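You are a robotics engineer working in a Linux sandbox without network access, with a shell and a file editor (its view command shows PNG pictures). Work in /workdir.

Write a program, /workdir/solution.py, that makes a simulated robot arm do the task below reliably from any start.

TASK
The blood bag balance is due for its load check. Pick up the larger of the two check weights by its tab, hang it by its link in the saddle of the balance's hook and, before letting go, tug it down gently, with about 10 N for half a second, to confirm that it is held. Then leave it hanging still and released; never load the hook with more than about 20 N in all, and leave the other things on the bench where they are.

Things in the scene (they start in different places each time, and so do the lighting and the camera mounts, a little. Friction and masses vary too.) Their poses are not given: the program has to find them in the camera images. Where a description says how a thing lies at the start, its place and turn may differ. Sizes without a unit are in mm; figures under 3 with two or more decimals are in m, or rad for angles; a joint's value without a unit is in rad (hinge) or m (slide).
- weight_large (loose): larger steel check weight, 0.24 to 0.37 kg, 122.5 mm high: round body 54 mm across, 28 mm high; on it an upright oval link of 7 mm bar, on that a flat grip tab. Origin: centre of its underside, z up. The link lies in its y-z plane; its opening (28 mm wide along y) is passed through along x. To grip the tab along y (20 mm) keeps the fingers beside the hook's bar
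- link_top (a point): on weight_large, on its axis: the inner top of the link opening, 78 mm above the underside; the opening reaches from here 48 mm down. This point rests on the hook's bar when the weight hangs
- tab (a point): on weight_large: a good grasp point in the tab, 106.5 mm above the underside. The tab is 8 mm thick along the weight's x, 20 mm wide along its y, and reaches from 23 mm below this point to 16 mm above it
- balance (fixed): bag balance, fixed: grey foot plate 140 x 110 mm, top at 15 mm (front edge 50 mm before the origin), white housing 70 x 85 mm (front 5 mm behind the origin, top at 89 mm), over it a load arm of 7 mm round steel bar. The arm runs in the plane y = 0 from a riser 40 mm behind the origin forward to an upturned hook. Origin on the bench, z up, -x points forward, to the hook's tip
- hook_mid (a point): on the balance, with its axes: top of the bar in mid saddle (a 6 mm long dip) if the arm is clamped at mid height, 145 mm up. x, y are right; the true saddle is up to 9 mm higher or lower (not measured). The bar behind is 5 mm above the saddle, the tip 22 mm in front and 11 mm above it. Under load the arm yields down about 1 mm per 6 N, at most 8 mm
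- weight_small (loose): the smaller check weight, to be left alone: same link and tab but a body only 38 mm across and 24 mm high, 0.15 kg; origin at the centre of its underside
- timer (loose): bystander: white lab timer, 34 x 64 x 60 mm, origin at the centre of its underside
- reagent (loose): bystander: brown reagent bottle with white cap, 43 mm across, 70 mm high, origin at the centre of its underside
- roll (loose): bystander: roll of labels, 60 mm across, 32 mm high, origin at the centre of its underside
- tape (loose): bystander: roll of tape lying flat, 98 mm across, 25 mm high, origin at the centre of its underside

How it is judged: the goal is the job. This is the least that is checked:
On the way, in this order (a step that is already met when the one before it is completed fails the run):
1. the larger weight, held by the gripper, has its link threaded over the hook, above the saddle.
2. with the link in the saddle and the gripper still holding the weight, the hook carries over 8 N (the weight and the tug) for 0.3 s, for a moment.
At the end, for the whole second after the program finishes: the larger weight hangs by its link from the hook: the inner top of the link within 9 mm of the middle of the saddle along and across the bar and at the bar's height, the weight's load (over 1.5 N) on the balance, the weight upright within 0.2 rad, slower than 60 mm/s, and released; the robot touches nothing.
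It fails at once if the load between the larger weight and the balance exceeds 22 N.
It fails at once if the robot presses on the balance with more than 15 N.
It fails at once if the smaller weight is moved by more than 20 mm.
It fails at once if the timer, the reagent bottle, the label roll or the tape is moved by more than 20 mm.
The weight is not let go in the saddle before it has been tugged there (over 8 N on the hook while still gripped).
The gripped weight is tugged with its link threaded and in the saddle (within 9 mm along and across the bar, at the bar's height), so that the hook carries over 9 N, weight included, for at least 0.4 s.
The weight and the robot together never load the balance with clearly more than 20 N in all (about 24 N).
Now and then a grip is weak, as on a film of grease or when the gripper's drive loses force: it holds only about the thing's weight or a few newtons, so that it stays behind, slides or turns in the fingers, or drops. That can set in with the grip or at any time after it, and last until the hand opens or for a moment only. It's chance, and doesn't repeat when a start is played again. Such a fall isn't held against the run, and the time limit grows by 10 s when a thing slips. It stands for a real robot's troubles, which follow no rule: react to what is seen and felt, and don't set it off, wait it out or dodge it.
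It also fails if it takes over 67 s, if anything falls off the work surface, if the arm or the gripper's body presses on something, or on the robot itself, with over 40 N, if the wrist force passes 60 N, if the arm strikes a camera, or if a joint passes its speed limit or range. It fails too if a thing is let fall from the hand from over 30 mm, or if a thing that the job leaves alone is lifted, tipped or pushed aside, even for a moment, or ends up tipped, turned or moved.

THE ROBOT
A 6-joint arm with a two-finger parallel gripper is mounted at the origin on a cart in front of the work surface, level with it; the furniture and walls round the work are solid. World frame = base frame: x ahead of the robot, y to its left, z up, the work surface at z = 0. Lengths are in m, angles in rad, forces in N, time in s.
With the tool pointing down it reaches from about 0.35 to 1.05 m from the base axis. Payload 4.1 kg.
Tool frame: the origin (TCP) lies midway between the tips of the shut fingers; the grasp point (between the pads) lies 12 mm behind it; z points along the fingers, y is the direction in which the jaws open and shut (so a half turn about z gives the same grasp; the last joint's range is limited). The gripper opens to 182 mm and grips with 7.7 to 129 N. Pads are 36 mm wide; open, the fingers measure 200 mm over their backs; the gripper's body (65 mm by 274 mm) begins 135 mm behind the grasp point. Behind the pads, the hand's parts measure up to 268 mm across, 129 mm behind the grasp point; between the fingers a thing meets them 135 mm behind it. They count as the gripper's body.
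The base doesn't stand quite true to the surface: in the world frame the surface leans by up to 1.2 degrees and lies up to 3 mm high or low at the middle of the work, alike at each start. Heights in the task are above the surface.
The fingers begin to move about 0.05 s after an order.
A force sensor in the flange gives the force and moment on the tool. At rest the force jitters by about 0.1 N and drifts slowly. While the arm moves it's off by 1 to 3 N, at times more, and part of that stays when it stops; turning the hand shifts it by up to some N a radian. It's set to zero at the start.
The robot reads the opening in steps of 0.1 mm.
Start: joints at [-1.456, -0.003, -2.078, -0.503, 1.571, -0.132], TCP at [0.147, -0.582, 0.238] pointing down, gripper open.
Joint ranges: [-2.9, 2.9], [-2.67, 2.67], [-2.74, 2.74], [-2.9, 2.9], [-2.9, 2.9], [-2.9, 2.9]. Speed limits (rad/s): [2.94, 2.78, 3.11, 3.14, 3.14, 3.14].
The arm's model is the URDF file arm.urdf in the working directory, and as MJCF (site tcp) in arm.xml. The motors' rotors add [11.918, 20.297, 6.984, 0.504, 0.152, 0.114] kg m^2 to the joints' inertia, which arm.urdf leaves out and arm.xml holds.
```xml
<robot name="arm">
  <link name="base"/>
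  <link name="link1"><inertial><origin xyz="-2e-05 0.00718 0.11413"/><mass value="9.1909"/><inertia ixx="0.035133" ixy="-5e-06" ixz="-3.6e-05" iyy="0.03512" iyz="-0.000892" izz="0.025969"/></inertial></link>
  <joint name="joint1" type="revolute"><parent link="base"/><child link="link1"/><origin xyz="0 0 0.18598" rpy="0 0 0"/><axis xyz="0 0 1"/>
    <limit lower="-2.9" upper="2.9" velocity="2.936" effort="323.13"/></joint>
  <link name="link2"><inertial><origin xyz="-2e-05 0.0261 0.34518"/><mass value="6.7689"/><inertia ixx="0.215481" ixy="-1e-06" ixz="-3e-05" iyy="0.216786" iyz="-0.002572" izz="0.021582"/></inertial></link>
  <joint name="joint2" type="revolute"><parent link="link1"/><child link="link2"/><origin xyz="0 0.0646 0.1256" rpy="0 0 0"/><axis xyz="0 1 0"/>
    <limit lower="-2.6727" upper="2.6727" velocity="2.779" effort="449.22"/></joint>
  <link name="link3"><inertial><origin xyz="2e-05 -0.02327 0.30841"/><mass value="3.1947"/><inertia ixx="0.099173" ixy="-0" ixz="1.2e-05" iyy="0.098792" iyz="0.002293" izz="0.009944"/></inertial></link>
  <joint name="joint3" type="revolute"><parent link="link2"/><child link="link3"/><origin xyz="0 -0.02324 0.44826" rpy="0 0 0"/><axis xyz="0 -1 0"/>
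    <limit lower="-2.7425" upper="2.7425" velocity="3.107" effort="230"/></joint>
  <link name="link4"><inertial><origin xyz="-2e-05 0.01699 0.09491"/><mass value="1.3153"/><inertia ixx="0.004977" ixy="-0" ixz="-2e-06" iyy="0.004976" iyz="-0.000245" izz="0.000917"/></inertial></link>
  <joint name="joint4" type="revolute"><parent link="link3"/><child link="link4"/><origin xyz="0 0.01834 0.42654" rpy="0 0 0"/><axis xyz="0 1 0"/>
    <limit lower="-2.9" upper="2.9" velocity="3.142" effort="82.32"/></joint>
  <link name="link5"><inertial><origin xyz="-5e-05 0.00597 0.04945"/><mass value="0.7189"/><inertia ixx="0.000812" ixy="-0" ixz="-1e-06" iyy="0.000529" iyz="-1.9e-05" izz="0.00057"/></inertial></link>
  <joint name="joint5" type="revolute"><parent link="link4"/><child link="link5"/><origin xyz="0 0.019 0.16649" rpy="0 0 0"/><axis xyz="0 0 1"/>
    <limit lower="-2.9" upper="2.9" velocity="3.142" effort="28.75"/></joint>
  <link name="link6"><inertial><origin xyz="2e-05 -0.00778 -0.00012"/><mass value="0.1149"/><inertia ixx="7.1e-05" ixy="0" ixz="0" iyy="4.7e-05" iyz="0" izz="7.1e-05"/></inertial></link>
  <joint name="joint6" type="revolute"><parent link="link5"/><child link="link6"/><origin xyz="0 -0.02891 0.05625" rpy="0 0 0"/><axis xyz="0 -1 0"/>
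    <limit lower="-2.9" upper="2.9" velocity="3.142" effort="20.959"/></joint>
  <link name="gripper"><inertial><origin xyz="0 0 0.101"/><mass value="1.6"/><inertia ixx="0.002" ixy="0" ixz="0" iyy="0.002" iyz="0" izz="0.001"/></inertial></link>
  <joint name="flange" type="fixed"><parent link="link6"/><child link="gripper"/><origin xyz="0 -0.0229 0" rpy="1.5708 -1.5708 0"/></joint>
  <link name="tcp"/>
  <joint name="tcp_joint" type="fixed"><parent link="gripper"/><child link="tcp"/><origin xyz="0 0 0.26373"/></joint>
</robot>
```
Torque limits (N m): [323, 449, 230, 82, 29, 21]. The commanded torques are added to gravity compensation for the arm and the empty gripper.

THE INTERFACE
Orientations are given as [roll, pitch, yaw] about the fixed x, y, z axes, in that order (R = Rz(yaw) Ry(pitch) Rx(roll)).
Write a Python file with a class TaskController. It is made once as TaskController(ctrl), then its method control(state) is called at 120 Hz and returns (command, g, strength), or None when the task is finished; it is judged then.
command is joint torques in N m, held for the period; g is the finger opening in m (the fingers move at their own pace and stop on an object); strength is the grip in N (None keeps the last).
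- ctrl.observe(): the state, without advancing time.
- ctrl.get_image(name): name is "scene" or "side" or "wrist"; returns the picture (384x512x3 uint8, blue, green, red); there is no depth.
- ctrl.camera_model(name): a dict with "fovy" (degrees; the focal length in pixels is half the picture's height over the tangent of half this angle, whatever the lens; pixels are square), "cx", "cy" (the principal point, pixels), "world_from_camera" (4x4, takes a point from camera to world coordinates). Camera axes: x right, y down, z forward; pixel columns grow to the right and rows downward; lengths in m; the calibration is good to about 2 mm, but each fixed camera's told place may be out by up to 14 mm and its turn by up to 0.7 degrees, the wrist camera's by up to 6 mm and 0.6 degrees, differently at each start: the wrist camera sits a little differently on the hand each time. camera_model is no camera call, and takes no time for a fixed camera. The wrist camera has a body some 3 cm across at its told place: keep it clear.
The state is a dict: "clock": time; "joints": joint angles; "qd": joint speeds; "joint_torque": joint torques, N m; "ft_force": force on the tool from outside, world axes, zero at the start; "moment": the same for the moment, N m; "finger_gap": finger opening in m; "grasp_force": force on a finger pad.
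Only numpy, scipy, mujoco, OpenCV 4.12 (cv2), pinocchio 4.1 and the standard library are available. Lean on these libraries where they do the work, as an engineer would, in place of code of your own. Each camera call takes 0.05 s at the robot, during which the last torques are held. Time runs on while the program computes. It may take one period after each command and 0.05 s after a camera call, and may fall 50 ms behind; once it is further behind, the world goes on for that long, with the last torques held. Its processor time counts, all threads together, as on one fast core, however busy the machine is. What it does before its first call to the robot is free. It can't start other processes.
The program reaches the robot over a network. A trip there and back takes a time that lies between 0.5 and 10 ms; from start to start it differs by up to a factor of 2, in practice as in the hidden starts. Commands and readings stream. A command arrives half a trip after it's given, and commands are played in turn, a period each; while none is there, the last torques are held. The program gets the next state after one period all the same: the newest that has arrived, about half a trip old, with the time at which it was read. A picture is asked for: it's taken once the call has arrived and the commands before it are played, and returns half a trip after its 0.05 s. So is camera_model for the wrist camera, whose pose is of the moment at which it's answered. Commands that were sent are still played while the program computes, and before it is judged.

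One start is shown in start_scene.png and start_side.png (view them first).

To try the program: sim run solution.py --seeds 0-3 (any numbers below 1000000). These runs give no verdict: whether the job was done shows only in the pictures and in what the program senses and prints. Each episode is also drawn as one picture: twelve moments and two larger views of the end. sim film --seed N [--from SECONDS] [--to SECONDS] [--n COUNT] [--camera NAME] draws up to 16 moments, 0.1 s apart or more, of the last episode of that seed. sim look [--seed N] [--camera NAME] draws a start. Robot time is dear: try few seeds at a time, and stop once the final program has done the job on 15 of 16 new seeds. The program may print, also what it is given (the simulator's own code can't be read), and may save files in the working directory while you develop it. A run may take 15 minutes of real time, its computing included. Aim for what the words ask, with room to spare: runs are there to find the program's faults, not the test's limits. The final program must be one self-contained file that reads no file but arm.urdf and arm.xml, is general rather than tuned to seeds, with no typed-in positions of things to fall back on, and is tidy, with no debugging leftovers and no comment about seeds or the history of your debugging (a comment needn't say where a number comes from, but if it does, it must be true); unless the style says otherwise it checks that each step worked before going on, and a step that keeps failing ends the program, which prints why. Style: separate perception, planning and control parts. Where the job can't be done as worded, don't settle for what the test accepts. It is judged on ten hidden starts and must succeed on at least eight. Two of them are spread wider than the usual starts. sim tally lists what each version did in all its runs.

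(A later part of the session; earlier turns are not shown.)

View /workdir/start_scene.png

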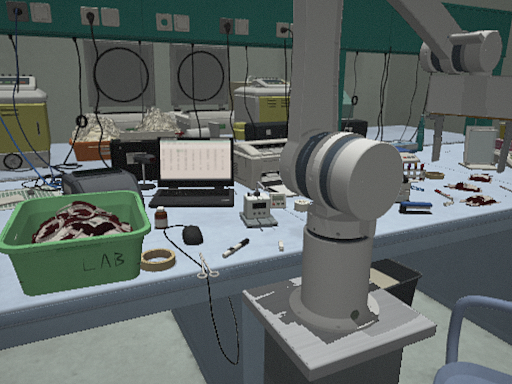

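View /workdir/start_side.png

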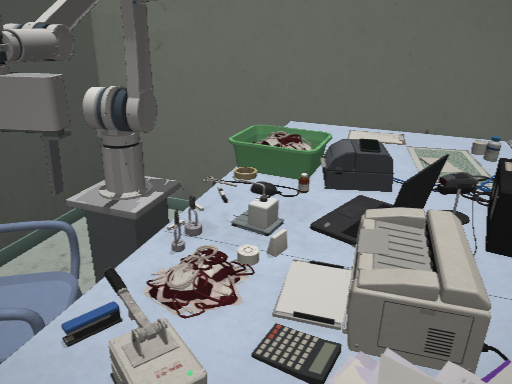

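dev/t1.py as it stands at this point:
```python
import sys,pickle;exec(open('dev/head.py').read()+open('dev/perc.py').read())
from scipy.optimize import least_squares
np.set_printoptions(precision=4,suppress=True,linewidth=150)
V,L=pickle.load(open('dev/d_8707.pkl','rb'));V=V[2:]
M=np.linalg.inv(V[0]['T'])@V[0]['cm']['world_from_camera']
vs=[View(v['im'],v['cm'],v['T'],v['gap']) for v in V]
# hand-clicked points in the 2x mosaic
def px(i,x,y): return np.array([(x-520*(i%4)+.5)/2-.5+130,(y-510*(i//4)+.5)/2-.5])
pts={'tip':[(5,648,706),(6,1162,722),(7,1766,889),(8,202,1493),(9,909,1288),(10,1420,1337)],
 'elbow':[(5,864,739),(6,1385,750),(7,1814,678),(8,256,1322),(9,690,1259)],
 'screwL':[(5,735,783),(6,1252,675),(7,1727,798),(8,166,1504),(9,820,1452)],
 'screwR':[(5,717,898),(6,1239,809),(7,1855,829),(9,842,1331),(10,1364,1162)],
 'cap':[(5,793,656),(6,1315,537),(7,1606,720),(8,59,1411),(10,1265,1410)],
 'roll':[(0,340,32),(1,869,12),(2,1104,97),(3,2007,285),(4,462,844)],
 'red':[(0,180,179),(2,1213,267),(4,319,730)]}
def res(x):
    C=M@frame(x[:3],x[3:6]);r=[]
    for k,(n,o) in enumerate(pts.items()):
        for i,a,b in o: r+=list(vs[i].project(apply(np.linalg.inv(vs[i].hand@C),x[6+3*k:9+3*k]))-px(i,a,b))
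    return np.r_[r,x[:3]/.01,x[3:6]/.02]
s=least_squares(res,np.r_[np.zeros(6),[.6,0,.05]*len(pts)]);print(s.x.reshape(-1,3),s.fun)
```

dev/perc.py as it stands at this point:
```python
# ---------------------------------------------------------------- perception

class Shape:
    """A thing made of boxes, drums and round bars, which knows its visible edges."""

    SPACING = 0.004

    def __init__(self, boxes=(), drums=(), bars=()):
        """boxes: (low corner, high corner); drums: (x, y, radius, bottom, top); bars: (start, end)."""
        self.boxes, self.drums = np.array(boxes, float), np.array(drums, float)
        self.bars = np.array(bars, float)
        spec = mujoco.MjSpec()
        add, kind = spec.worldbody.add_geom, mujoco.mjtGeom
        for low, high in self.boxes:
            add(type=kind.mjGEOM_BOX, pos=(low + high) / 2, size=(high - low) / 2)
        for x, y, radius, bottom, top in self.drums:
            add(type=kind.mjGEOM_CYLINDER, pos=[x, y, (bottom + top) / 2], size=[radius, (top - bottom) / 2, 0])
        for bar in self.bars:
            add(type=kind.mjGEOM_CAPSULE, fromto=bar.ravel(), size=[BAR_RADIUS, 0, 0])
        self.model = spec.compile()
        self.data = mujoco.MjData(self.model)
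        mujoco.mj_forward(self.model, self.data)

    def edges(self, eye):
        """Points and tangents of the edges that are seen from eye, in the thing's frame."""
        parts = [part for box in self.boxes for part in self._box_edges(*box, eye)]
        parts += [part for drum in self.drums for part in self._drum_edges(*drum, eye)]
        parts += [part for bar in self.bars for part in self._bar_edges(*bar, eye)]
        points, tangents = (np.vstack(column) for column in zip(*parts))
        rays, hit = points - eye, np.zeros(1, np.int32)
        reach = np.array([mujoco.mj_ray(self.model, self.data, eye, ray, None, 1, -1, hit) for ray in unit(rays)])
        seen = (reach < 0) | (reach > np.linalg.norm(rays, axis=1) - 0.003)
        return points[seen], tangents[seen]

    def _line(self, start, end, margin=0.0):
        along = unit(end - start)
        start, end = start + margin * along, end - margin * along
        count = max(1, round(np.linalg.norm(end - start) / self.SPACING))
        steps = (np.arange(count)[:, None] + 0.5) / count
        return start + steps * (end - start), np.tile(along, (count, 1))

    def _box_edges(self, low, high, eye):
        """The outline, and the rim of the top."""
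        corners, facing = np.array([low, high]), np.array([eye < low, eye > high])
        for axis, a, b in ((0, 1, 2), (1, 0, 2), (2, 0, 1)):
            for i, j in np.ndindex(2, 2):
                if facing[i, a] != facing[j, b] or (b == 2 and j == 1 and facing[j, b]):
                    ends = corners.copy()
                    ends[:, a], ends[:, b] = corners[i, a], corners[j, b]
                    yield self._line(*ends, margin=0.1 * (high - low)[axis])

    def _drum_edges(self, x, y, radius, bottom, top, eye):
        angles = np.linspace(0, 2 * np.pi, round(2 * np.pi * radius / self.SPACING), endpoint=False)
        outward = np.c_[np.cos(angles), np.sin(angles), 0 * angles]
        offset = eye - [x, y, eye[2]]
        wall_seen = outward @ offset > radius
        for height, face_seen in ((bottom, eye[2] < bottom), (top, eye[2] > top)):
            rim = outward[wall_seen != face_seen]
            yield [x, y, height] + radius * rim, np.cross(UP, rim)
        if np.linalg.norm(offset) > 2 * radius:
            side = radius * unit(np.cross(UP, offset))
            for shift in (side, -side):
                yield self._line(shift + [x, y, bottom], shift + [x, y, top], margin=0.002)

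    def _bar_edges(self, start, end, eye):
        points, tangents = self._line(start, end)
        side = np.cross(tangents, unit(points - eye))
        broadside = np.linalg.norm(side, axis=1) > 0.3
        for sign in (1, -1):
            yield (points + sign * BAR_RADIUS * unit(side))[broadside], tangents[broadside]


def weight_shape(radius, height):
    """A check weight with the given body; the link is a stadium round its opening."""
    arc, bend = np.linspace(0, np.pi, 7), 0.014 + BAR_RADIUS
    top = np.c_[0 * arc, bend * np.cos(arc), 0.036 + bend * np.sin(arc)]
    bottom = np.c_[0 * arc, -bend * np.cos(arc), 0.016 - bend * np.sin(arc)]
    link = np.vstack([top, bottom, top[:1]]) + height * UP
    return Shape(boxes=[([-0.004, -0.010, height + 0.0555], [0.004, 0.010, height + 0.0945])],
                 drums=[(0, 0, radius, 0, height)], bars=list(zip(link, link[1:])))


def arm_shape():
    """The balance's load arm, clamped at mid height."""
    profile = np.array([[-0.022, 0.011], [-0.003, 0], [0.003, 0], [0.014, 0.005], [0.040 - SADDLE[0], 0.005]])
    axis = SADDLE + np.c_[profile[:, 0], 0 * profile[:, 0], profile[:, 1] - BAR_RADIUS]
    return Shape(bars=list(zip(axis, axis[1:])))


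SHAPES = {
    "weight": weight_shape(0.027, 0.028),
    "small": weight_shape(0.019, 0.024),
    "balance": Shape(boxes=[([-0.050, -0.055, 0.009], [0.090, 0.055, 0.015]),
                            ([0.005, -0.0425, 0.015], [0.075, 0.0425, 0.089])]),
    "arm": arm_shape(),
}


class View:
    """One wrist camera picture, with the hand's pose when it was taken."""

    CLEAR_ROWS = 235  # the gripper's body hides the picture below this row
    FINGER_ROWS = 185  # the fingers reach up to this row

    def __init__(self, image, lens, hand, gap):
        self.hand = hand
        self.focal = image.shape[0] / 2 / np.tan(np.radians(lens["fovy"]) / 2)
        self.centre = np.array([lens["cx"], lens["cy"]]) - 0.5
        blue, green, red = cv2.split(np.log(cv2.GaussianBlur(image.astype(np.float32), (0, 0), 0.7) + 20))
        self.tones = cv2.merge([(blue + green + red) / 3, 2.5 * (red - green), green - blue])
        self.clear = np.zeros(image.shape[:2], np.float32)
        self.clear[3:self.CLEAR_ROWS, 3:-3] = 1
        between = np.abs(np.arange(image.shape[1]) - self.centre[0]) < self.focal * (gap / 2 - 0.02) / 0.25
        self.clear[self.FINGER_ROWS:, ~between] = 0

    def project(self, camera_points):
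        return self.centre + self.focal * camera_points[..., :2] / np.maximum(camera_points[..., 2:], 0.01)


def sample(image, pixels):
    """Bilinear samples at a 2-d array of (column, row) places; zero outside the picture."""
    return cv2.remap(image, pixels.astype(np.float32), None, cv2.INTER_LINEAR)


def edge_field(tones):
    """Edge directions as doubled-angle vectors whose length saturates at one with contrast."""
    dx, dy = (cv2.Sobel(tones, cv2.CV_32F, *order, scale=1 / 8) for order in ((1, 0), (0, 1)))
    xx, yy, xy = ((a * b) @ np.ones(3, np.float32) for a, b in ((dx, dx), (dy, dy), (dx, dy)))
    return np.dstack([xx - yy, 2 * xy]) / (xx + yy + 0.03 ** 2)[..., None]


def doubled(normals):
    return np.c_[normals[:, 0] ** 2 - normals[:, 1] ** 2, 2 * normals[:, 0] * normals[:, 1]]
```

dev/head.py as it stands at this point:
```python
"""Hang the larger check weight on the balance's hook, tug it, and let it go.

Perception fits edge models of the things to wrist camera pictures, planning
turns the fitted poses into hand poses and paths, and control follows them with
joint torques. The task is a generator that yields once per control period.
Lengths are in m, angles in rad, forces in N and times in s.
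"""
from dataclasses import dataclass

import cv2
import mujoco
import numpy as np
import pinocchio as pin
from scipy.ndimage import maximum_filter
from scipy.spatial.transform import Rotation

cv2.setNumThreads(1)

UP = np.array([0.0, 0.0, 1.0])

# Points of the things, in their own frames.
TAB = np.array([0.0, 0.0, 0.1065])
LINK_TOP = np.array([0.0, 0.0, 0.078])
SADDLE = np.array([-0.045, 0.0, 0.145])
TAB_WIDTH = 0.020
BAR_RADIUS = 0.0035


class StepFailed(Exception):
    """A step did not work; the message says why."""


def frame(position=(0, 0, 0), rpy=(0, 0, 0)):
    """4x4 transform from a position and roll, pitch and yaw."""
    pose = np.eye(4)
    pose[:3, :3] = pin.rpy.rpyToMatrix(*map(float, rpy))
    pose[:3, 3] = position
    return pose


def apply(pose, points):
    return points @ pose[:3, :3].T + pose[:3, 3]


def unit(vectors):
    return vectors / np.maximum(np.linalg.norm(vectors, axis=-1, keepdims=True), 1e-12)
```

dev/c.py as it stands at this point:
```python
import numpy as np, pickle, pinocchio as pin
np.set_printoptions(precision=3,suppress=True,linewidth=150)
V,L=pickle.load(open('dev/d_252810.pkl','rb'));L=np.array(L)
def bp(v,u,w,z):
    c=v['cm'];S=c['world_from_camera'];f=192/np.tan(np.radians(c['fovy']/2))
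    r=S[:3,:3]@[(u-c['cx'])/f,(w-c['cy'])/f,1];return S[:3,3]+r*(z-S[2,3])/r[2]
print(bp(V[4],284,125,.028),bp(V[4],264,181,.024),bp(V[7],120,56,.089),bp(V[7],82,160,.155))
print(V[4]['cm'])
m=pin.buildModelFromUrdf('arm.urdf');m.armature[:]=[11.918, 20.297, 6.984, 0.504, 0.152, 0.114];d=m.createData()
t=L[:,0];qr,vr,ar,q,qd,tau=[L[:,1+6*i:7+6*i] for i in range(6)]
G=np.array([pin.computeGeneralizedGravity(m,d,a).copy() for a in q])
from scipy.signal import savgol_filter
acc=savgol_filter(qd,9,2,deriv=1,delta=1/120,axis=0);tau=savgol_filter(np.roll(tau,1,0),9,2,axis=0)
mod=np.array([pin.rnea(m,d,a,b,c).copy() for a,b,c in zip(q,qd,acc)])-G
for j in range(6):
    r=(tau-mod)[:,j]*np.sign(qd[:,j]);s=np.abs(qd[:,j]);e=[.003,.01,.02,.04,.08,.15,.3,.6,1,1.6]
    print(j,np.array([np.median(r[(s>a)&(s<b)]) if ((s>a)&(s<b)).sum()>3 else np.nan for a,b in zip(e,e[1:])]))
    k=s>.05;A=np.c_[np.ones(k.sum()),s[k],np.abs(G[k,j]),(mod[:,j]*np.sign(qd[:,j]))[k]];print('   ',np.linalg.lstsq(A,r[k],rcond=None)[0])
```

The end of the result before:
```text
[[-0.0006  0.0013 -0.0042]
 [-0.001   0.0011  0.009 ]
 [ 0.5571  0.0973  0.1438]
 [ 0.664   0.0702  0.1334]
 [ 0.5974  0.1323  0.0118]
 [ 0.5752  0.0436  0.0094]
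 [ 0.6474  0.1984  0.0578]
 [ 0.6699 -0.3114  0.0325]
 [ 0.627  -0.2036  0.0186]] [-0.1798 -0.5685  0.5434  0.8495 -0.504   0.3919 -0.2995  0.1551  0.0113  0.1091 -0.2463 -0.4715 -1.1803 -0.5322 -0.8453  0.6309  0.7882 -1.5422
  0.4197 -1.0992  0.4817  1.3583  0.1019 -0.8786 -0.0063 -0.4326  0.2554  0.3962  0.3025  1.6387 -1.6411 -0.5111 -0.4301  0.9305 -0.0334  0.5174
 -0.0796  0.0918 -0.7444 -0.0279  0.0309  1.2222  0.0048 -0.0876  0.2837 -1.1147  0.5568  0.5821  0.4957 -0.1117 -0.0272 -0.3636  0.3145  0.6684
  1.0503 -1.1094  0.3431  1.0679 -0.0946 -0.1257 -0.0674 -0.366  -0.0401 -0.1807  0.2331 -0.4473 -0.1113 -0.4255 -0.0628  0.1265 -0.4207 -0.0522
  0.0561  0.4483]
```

```bash
cd /workdir && sed -i 's/^from scipy.ndimage import maximum_filter/from scipy.ndimage import maximum_filter\nfrom scipy.optimize import least_squares/' dev/head.py && python - <<'E'
s=open('dev/perc.py').read()
s=s.replace("        self.clear = np.zeros(","        self.field = edge_field(self.tones)\n        self.clear = np.zeros(")
s+='''

class Outline:
    """The edges of a thing as one view should show them, given poses of camera and thing."""

    def __init__(self, view, mount, name, pose):
        self.view, self.name = view, name
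        to_camera = np.linalg.inv(view.hand @ mount) @ pose
        points, tangents = SHAPES[name].edges(np.linalg.inv(to_camera)[:3, 3])
        pixels = view.project(apply(to_camera, points))
        along = unit(view.project(apply(to_camera, points + 0.001 * tangents)) - pixels)
        clear = sample(view.clear, pixels[None])[0] > 0.99
        self.points, self.pixels = points[clear], pixels[clear]
        self.normals = along[clear, ::-1] * [1, -1]
        self.usable = clear.sum() >= max(12, 0.4 * len(clear))

    def best_shift(self, reach):
        """The shift in pixels that lays the outline best on edges, and the match (0 to 1) there."""
        steps = np.arange(-reach, reach + 1)
        shifts = np.stack(np.meshgrid(steps, steps), -1).reshape(-1, 2)
        found = sample(self.view.field, self.pixels + shifts[:, None])
        match = found.reshape(len(shifts), -1) @ doubled(self.normals).ravel() / len(self.pixels)
        return shifts[match.argmax()], match.max()

    def slide(self, reach):
        """Move the whole outline onto the picture's edges."""
        self.pixels = self.pixels + self.best_shift(reach)[0]

    def snap(self, reach):
        """Move each point along its normal onto an edge; drop those that find none."""
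        steps = np.arange(-reach - 0.5, reach + 0.6, 0.25)
        profiles = sample(self.view.tones, self.pixels[:, None] + steps[:, None] * self.normals[:, None])
        contrast = np.linalg.norm(profiles[:, 4:] - profiles[:, :-4], axis=2)
        steps = steps[2:-2]
        peak = (contrast == maximum_filter(contrast, (1, 5))) & (contrast > 0.02) & (np.abs(steps) < reach)
        merit = peak * np.sqrt(contrast) * np.exp(-(steps / reach) ** 2)
        found = merit.max(axis=1) > 0
        self.pixels = (self.pixels + steps[merit.argmax(axis=1), None] * self.normals)[found]
        self.points, self.normals = self.points[found], self.normals[found]

    def misfit(self, mount, pose):
        to_camera = np.linalg.solve(self.view.hand @ mount, pose)
        return np.sum((self.view.project(apply(to_camera, self.points)) - self.pixels) * self.normals, axis=1)


def outlines(views, mount, poses):
    every = (Outline(view, mount, name, pose) for view in views for name, pose in poses.items())
    return [outline for outline in every if outline.usable]


def match(views, mount, name, pose, reach=0):
    """How well a thing at this pose explains the pictures' edges, from 0 to 1."""
    scores = [outline.best_shift(reach)[1] for outline in outlines(views, mount, {name: pose})]
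    return float(np.mean(scores)) if scores else 0.0


def fit(views, layout, start, spread, slides=(), snaps=(4, 3, 2, 2)):
    """Fit the parameters of layout(parameters) -> (camera mount, {name: pose}) to the pictures.

    spread is how far each parameter is expected to be from its start.
    """
    start, spread = np.array(start, float), np.array(spread, float)
    scaled = np.zeros(len(start))

    def residuals(scaled, targets):
        mount, poses = layout(start + scaled * spread)
        pixels = np.concatenate([target.misfit(mount, poses[target.name]) for target in targets])
        robust = np.sign(pixels) * np.sqrt(np.log1p(pixels ** 2))
        return np.r_[robust, scaled]

    for locate, reach in [(Outline.slide, r) for r in slides] + [(Outline.snap, r) for r in snaps]:
        targets = outlines(views, *layout(start + scaled * spread))
        if not targets:
            break
        for target in targets:
            locate(target, reach)
        scaled = least_squares(residuals, scaled, args=(targets,), max_nfev=8, ftol=1e-3).x
    return start + scaled * spread
'''
open('dev/perc.py','w').write(s)
E
cat > dev/lib.py <<'E'
import sys,pickle,time
exec(open('dev/head.py').read()+open('dev/perc.py').read())
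np.set_printoptions(precision=4,suppress=True,linewidth=150)
def draw(V,vs,mount,poses,fn='dev/v.png',Z=4,cols=4,name='weight',half=65,off=(0,0,.05)):
    out=[]
    for im,v in zip(V,vs):
        big=cv2.resize(im,None,fx=Z,fy=Z,interpolation=cv2.INTER_CUBIC)
        for o in outlines([v],mount,poses):
            for p in o.pixels: cv2.circle(big,tuple(np.round((p+.5)*Z-.5).astype(int)),1,(0,0,255),-1)
        c=v.project(apply(np.linalg.inv(v.hand@mount)@poses[name],np.array(off)))
        if 20<c[0]<490 and 20<c[1]<250: out.append(cv2.getRectSubPix(big,(2*half*Z,2*half*Z),tuple(c*Z)))
    while len(out)%cols: out.append(out[0]*0)
    cv2.imwrite(fn,np.vstack([np.hstack(out[i:i+cols]) for i in range(0,len(out),cols)]))
E
cat > dev/t2.py <<'E'
exec(open('dev/lib.py').read())
V,L=pickle.load(open('dev/d_8707.pkl','rb'));V=V[2:-1]
M=np.linalg.inv(V[0]['T'])@V[0]['cm']['world_from_camera']
vs=[View(v['im'],v['cm'],v['T'],v['gap']) for v in V]
def layout(x):
    B=frame([.55,-.1,x[6]],[x[7],x[8],0])@frame([-.55,.1,0])
    P={n:B@frame([*x[9+3*i:11+3*i],0],[0,0,x[11+3*i]]) for i,n in enumerate(['weight','small','balance'])}
    P['arm']=P['balance']@frame([0,0,x[18]])
    return M@frame(x[:3],x[3:6]),P
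x0=np.r_[np.zeros(9),.573,-.233,-.9,.468,-.196,.5,.626,.08,-.25,0]
t=time.time()
x=fit(vs,layout,x0,[.004]*3+[.007]*3+[.003,.015,.015]+[.02,.02,.3]*3+[.006],slides=(14,6))
print(x,time.time()-t)
m,P=layout(x)
for n in P: print(n,[round(match([v],m,n,P[n]),2) for v in vs])
for o in outlines(vs,m,P): o.snap(2);r=o.misfit(m,P[o.name]);print(vs.index(o.view),o.name,len(r),np.linalg.lstsq(o.normals,r,rcond=None)[0].round(2),r.std().round(2))
draw([v['im'] for v in V],vs,m,P,Z=5,half=50,cols=3);draw([v['im'] for v in V],vs,m,P,'dev/w.png',name='balance',half=85,cols=3,off=(0,0,.08))
E
python dev/t2.py
```

View /workdir/dev/v.png

View /workdir/dev/w.png

```text
[-0.0014  0.0039 -0.0036  0.0071  0.0041  0.0073 -0.0023 -0.0137  0.0136  0.5717 -0.2353 -0.8953  0.4655 -0.1973  0.2703  0.6255  0.078  -0.2469
 -0.0022] 2.391587734222412
weight [0.86, 0.64, 0.74, 0.69, 0.72, 0.0, 0.0, 0.75, 0.0, 0.0, 0.0]
small [0.53, 0.65, 0.74, 0.67, 0.73, 0.0, 0.0, 0.0, 0.0, 0.68, 0.0]
balance [0.82, 0.64, 0.0, 0.0, 0.0, 0.73, 0.69, 0.68, 0.69, 0.75, 0.71]
arm [0.0, 0.0, 0.0, 0.0, 0.0, 0.64, 0.67, 0.69, 0.58, 0.69, 0.61]
0 weight 58 [0.01 0.24] 0.48
0 small 49 [0.36 0.04] 0.72
0 balance 78 [ 0.28 -0.09] 0.61
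1 weight 117 [ 0.02 -0.28] 0.97
1 small 97 [-0.07 -0.33] 0.92
1 balance 98 [0.45 0.77] 0.97
2 weight 121 [ 0.15 -0.02] 1.0
2 small 74 [ 0.08 -0.68] 0.88
3 weight 107 [ 0.07 -0.46] 0.87
3 small 97 [ 0.14 -0.79] 0.92
4 weight 105 [0.14 0.07] 0.99
4 small 65 [0.1  0.32] 0.92
5 balance 197 [ 0.16 -0.21] 1.03
5 arm 46 [2.22 0.11] 0.86
6 balance 177 [-0.2   0.51] 0.74
6 arm 56 [2.73 0.04] 0.78
7 weight 70 [-0.11  0.31] 0.96
7 balance 167 [0.11 0.3 ] 0.71
7 arm 56 [ 1.29 -4.89] 0.66
8 balance 153 [ 0.03 -0.36] 0.62
8 arm 55 [ 1.18 -3.67] 0.8
9 small 55 [ 0.2  -0.05] 0.79
9 balance 198 [ 0.01 -0.41] 0.69
9 arm 50 [-0.97  0.2 ] 0.65
10 balance 201 [-0.21  0.19] 0.84
10 arm 51 [-0.51  0.12] 0.84
```

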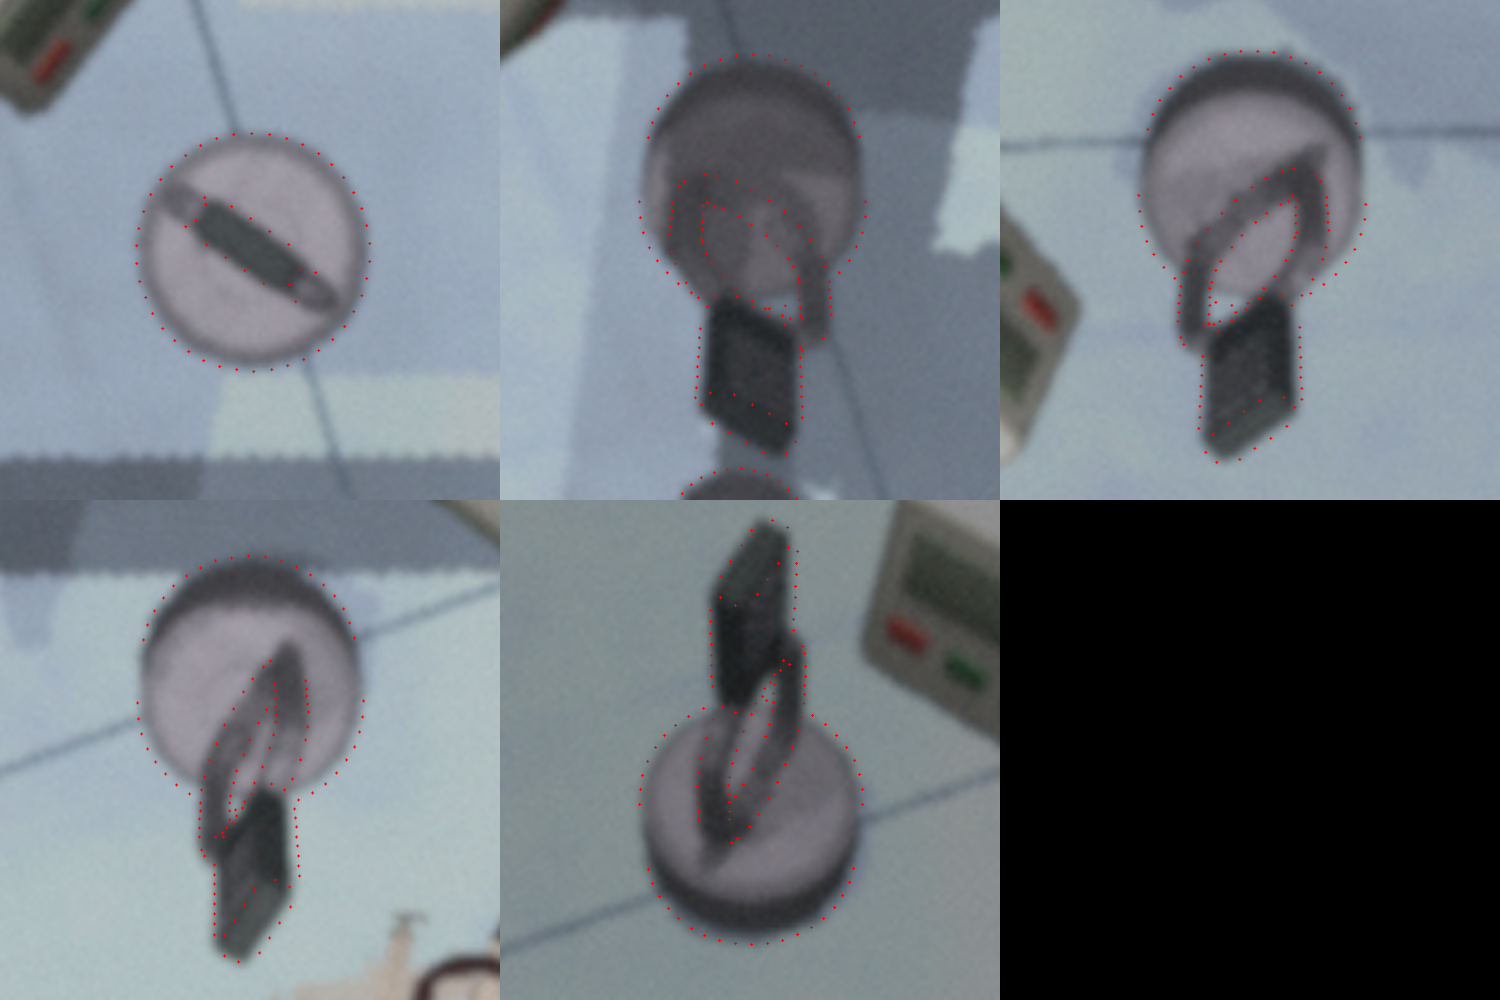

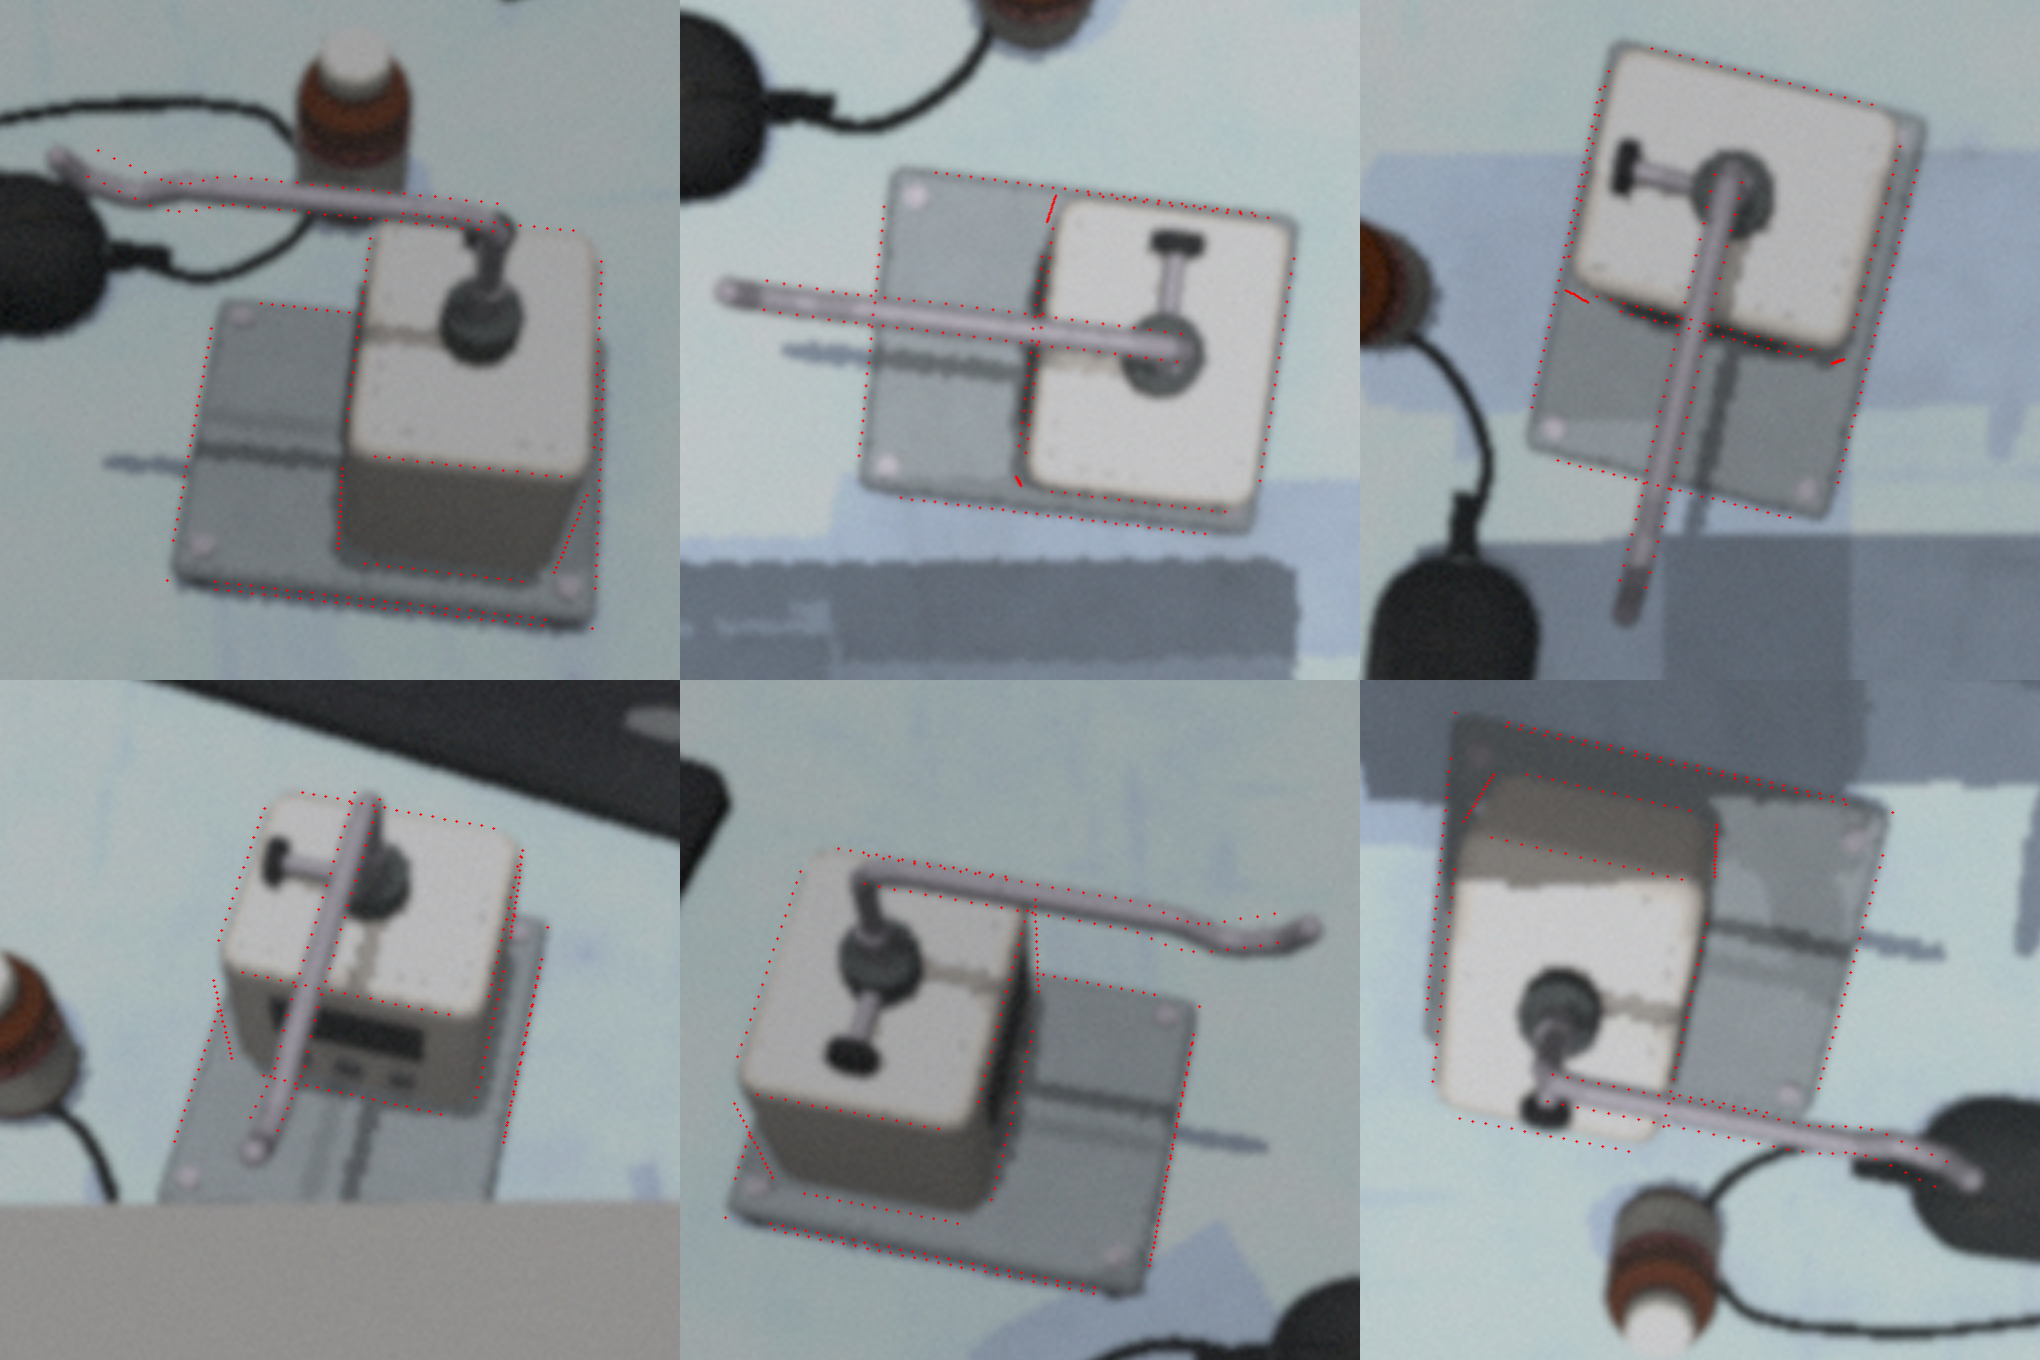

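```bash
cd /workdir && cat >> dev/t2.py <<'E'
def rect(i,pose,a,b,ra,rb,S=8):
    A,B=np.meshgrid(np.arange(*ra,1/S)/1e3,np.arange(*rb,-1/S)/1e3)
    p=np.zeros(A.shape+(3,));p[...,a]=A;p[...,b]=B
    im=sample(V[i]['im'],vs[i].project(apply(np.linalg.inv(vs[i].hand@m)@pose,p)))
    im=cv2.convertScaleAbs(im,alpha=1.4)
    for g in range(-200,200,10):
        cv2.line(im,(int((g-ra[0])*S),0),(int((g-ra[0])*S),2000),(0,0,255) if g%50==0 else (0,160,0),1)
        cv2.line(im,(0,int((rb[0]-g)*S)),(2000,int((rb[0]-g)*S)),(0,0,255) if g%50==0 else (0,160,0),1)
    return im
a=np.vstack([rect(i,P['arm'],0,2,(-90,60),(170,125)) for i in (5,9,10)])
b=np.hstack([rect(i,P['weight'],1,2,(-25,25),(130,-5)) for i in (1,2)])
cv2.imwrite('dev/v.png',np.hstack([a,b]))
# distortion check
op=View.project
for k in (-.1,-.05,0,.05):
    def pr(s,c,k=k):
        n=c[...,:2]/c[...,2:];return s.centre+s.focal*n*(1+k*(n*n).sum(-1,keepdims=True))
    View.project=pr
    y=fit(vs,layout,x0,[.004]*3+[.007]*3+[.003,.015,.015]+[.02,.02,.3]*3+[.006],slides=(14,6));mm,PP=layout(y)
    print(k,np.mean([o.best_shift(0)[1] for o in outlines(vs,mm,PP)]),y[:9])
E
python dev/t2.py | tail -4
```

View /workdir/dev/v.png

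```text
-0.1 0.6192839292128298 [-0.0022  0.0008  0.0053  0.0025  0.0086  0.0001 -0.0011 -0.0139  0.0173]
-0.05 0.6443682608832474 [-0.0024  0.0018  0.0022  0.0041  0.0077  0.0044 -0.0017 -0.0129  0.0182]
0 0.6939505436120895 [-0.0015  0.004  -0.0036  0.0071  0.0044  0.0076 -0.0023 -0.0138  0.014 ]
0.05 0.6847856991573089 [-0.0006  0.0047 -0.0059  0.0088  0.0024  0.0051 -0.0021 -0.0135  0.0133]
```

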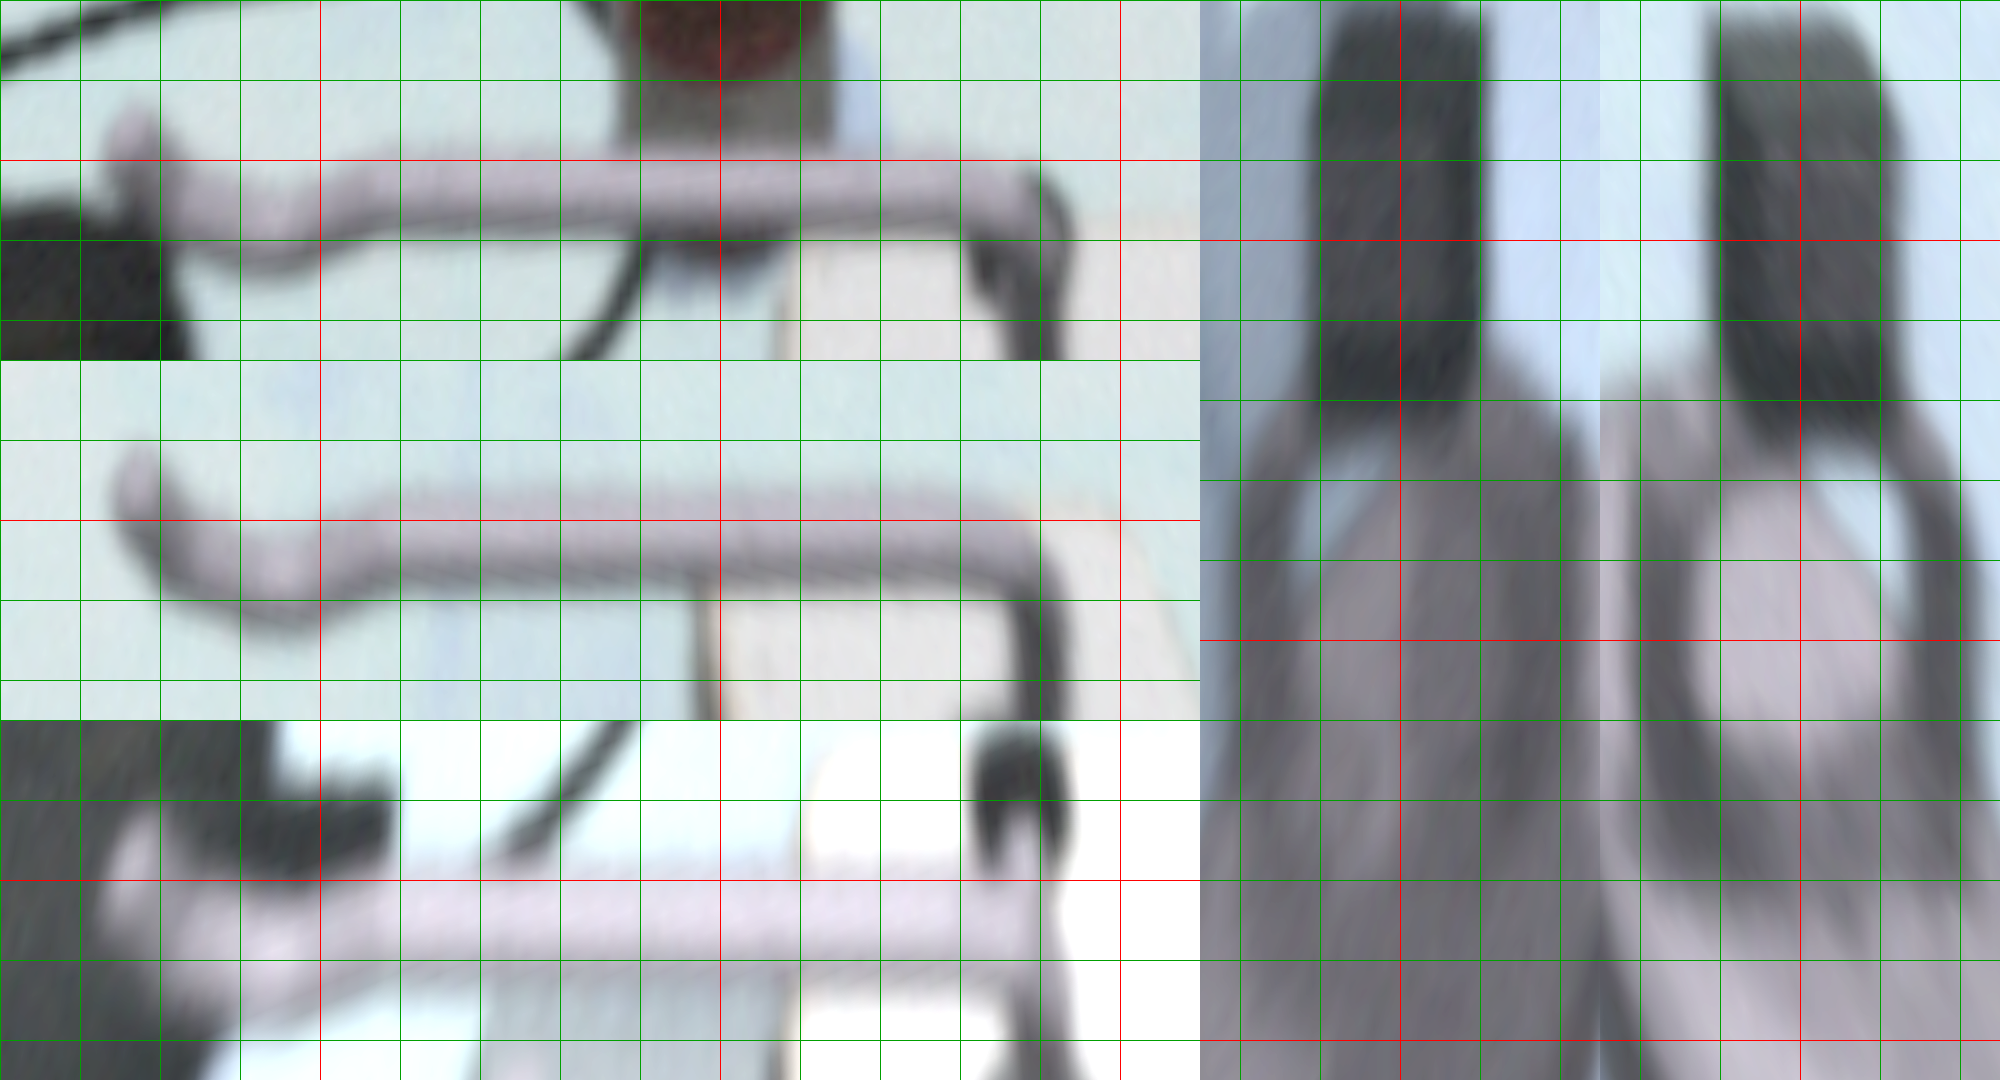

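```bash
cd /workdir && sed -i 's/SADDLE = np.array(\[-0.045/SADDLE = np.array([-0.055/' dev/head.py && python - <<'E'
s=open('dev/perc.py').read()
a=s.index('    def _box_edges');b=s.index('    def _drum_edges')
s=s[:a]+'''    def _box_edges(self, low, high, eye):
        """The outline and the rim of the top; the corners of a wide box are rounded and left out."""
        corners, facing = np.array([low, high]), np.array([eye < low, eye > high])
        wide = min((high - low)[:2]) > 0.05
        for axis, a, b in ((0, 1, 2), (1, 0, 2), (2, 0, 1))[:2 if wide else 3]:
            for i, j in np.ndindex(2, 2):
                if facing[i, a] != facing[j, b] or (b == 2 and j == 1 and facing[j, b]):
                    ends = corners.copy()
                    ends[:, a], ends[:, b] = corners[i, a], corners[j, b]
                    yield self._line(*ends, margin=0.1 * (high - low)[axis])

'''+s[b:]
a=s.index('    profile = np.array');b=s.index('    return Shape(bars')
s=s[:a]+'''    profile = np.array([[-0.0185, 0.011], [-0.013, 0.0035], [-0.003, 0], [0.003, 0], [0.013, 0.005],
                        [0.087, 0.005], [0.095, -0.003], [0.095, -0.020]])
    axis = SADDLE + np.c_[profile[:, 0], 0 * profile[:, 0], profile[:, 1] - BAR_RADIUS]
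'''+s[b:]
s=s.replace("([0.005, -0.0425, 0.015], [0.075, 0.0425, 0.089])]),","([0.0055, -0.042, 0.015], [0.0745, 0.042, 0.088])]),")
s=s.replace("drums=[(0, 0, radius, 0, height)]","drums=[(0, 0, radius - 0.0003, 0.0005, height - 0.001)]")
s+='''

class BenchMap:
    """The pictures' edges laid on level planes over the bench, for finding things by their plan view."""

    CELL = 0.0025
    MARGIN = 48

    def __init__(self, views, mount, bench, low, high):
        self.views, self.mount, self.bench = views, mount, bench
        axes = (np.arange(a - self.MARGIN * self.CELL, b + self.MARGIN * self.CELL, self.CELL)
                for a, b in zip(low, high))
        self.grid = np.stack(np.meshgrid(*axes, indexing="ij"), -1).astype(np.float32)
        self.planes = {}

    def plane(self, height):
        """The edge field at a height, averaged over the views that show each place."""
        if height not in self.planes:
            places = np.dstack([self.grid, np.full(self.grid.shape[:2], height, np.float32)])
            total, count = 0, 0
            for view in self.views:
                pixels = view.project(apply(np.linalg.solve(view.hand @ self.mount, self.bench), places))
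                clear = sample(view.clear, pixels)[..., None]
                total, count = total + clear * edge_field(sample(view.tones, pixels)), count + clear
            self.planes[height] = cv2.split(cv2.GaussianBlur(total / np.maximum(count, 1), (0, 0), 0.7))
        return self.planes[height]

    def search(self, name, yaws, count, rest=np.eye(4)):
        """The likeliest (x, y, yaw) of a thing that lies on the bench in the pose rest."""
        points, tangents = SHAPES[name].edges(apply(np.linalg.inv(rest), 20 * UP))
        points, tangents = apply(rest, points), tangents @ rest[:3, :3].T
        level = np.flatnonzero(np.abs(tangents[:, 2]) < 0.6)
        level = level[::max(1, len(level) // 45)]
        planes = [self.plane(round(height / 0.015) * 0.015) for height in points[level, 2]]
        rows, columns = np.array(self.grid.shape[:2]) - 2 * self.MARGIN
        scores = np.zeros((len(yaws), rows, columns), np.float32)
        for score, yaw in zip(scores, yaws):
            turn = frame(rpy=(0, 0, yaw))
            cells = np.round(apply(turn, points[level])[:, :2] / self.CELL).astype(int) + self.MARGIN
            normals = unit(np.cross(UP, apply(turn, tangents[level])))
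            for plane, (i, j), direction in zip(planes, cells, doubled(normals[:, 1::-1])):
                for channel, factor in zip(plane, direction):
                    cv2.scaleAdd(channel[i:i + rows, j:j + columns], factor, score, score)
        best = scores.max(axis=0)
        peaks = np.argwhere(best == maximum_filter(best, 13))
        peaks = peaks[np.argsort(-best[tuple(peaks.T)])[:count]]
        return [np.r_[self.grid[i + self.MARGIN, j + self.MARGIN], yaws[scores[:, i, j].argmax()]]
                for i, j in peaks]
'''
open('dev/perc.py','w').write(s)
E
cat > dev/t3.py <<'E'
exec(open('dev/lib.py').read())
V,L=pickle.load(open('dev/d_252810.pkl','rb'));V=V[2:5]
M=np.linalg.inv(V[0]['T'])@V[0]['cm']['world_from_camera']
vs=[View(v['im'],v['cm'],v['T'],v['gap']) for v in V]
t=time.time();B=BenchMap(vs,M,np.eye(4),(.28,-.55),(.82,.3))
for n,y in (('weight',np.radians(np.arange(0,180,15))),('small',np.radians(np.arange(0,180,15))),('balance',np.radians(np.arange(-180,180,5)))):
    c=B.search(n,y,5);print(n,time.time()-t)
    for x in c:
        lay=lambda x:(M,{n:frame([x[0],x[1],x[3]],[0,0,x[2]])})
        z=fit(vs,lay,np.r_[x,0],[.005,.005,.2,.005],slides=(3,),snaps=(3,2));print(x,match(vs,M,n,lay(np.r_[x,0])[1][n],3),z,match(vs,M,n,lay(z)[1][n],1))
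    print(time.time()-t)
E
python dev/t3.py; python dev/t2.py | grep -v '^[0-9]'
```

```text
weight 0.2462015151977539
[ 0.5725 -0.2325  2.0944] 0.6184036144859401 [ 0.5723 -0.2341  2.3038 -0.005 ] 0.7038935647458936
[0.5225 0.165  1.8326] 0.20815263003982076 [ 0.5226  0.1667  1.9129 -0.0056] 0.20178300508895336
[0.645  0.2025 1.5708] 0.3006710959039203 [ 0.6484  0.2007  1.605  -0.0025] 0.2916697441292331
[0.6075 0.105  2.3562] 0.055716464619243955 [0.6052 0.0998 2.4223 0.0049] 0.0463734682711462
[ 0.67  -0.31   2.618] 0.19590962532228365 [ 0.6668 -0.3115  2.6278 -0.0035] 0.18658043469532512
1.0103678703308105
small 1.0565171241760254
[ 0.4675 -0.1975  0.2618] 0.5500325055705148 [ 0.467  -0.1966  0.2779 -0.004 ] 0.5602678487865385
[ 0.4625 -0.4325  2.8798] 0.2800389760297774 [ 0.4652 -0.4388  2.8974  0.001 ] 0.3017400192796218
[ 0.57   -0.2275  2.0944] 0.489528938644788 [ 0.5714 -0.232   2.1803 -0.023 ] 0.5462249816333443
[0.6325 0.14   1.5708] 0.23352169038727344 [0.6279 0.1372 1.5982 0.0004] 0.25063511314166953
[0.645  0.1925 0.2618] 0.08595874242343324 [0.6446 0.1914 0.4059 0.0028] 0.14011913507071724
1.7207987308502197
balance 2.2876691818237305
[ 0.6225  0.075  -0.2618] 0.8321046466744738 [ 0.6238  0.0768 -0.2422 -0.0075] 0.845364539834642
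[0.715  0.0475 2.7925] 0.49337965950728063 [ 0.7171  0.0497  2.8494 -0.0029] 0.46055345485152316
[0.6625 0.075  2.9671] 0.4441310811750103 [ 0.6636  0.0715  2.9176 -0.008 ] 0.5386810597885996
[ 0.6625  0.0975 -1.8326] 0.5519228583489183 [ 0.667   0.1032 -1.8089 -0.0131] 0.5244127135632866
[ 0.57   -0.385  -1.7453] 0.35473719741407894 [ 0.5711 -0.3866 -1.7602 -0.0104] 0.36722774652528595
2.87754487991333
[-0.0001  0.0034 -0.0039  0.0052  0.0012  0.0069 -0.0022 -0.013   0.0126  0.5718 -0.2353 -0.8937  0.4657 -0.1974  0.2583  0.6258  0.0778 -0.2458
 -0.0026] 3.507305860519409
weight [0.87, 0.65, 0.76, 0.71, 0.75, 0.0, 0.0, 0.81, 0.0, 0.0, 0.0]
small [0.59, 0.68, 0.77, 0.7, 0.77, 0.0, 0.0, 0.0, 0.0, 0.72, 0.0]
balance [0.0, 0.77, 0.0, 0.0, 0.0, 0.76, 0.78, 0.76, 0.73, 0.82, 0.76]
arm [0.0, 0.0, 0.0, 0.0, 0.0, 0.69, 0.71, 0.71, 0.67, 0.83, 0.67]
-0.1 0.6737877414932362 [-0.0017  0.0011  0.0027  0.0013  0.0063  0.0006 -0.0021 -0.0154  0.0133]
-0.05 0.7074278652672935 [-0.001   0.0015 -0.0011  0.0009  0.0039  0.0035 -0.0021 -0.0162  0.0135]
```

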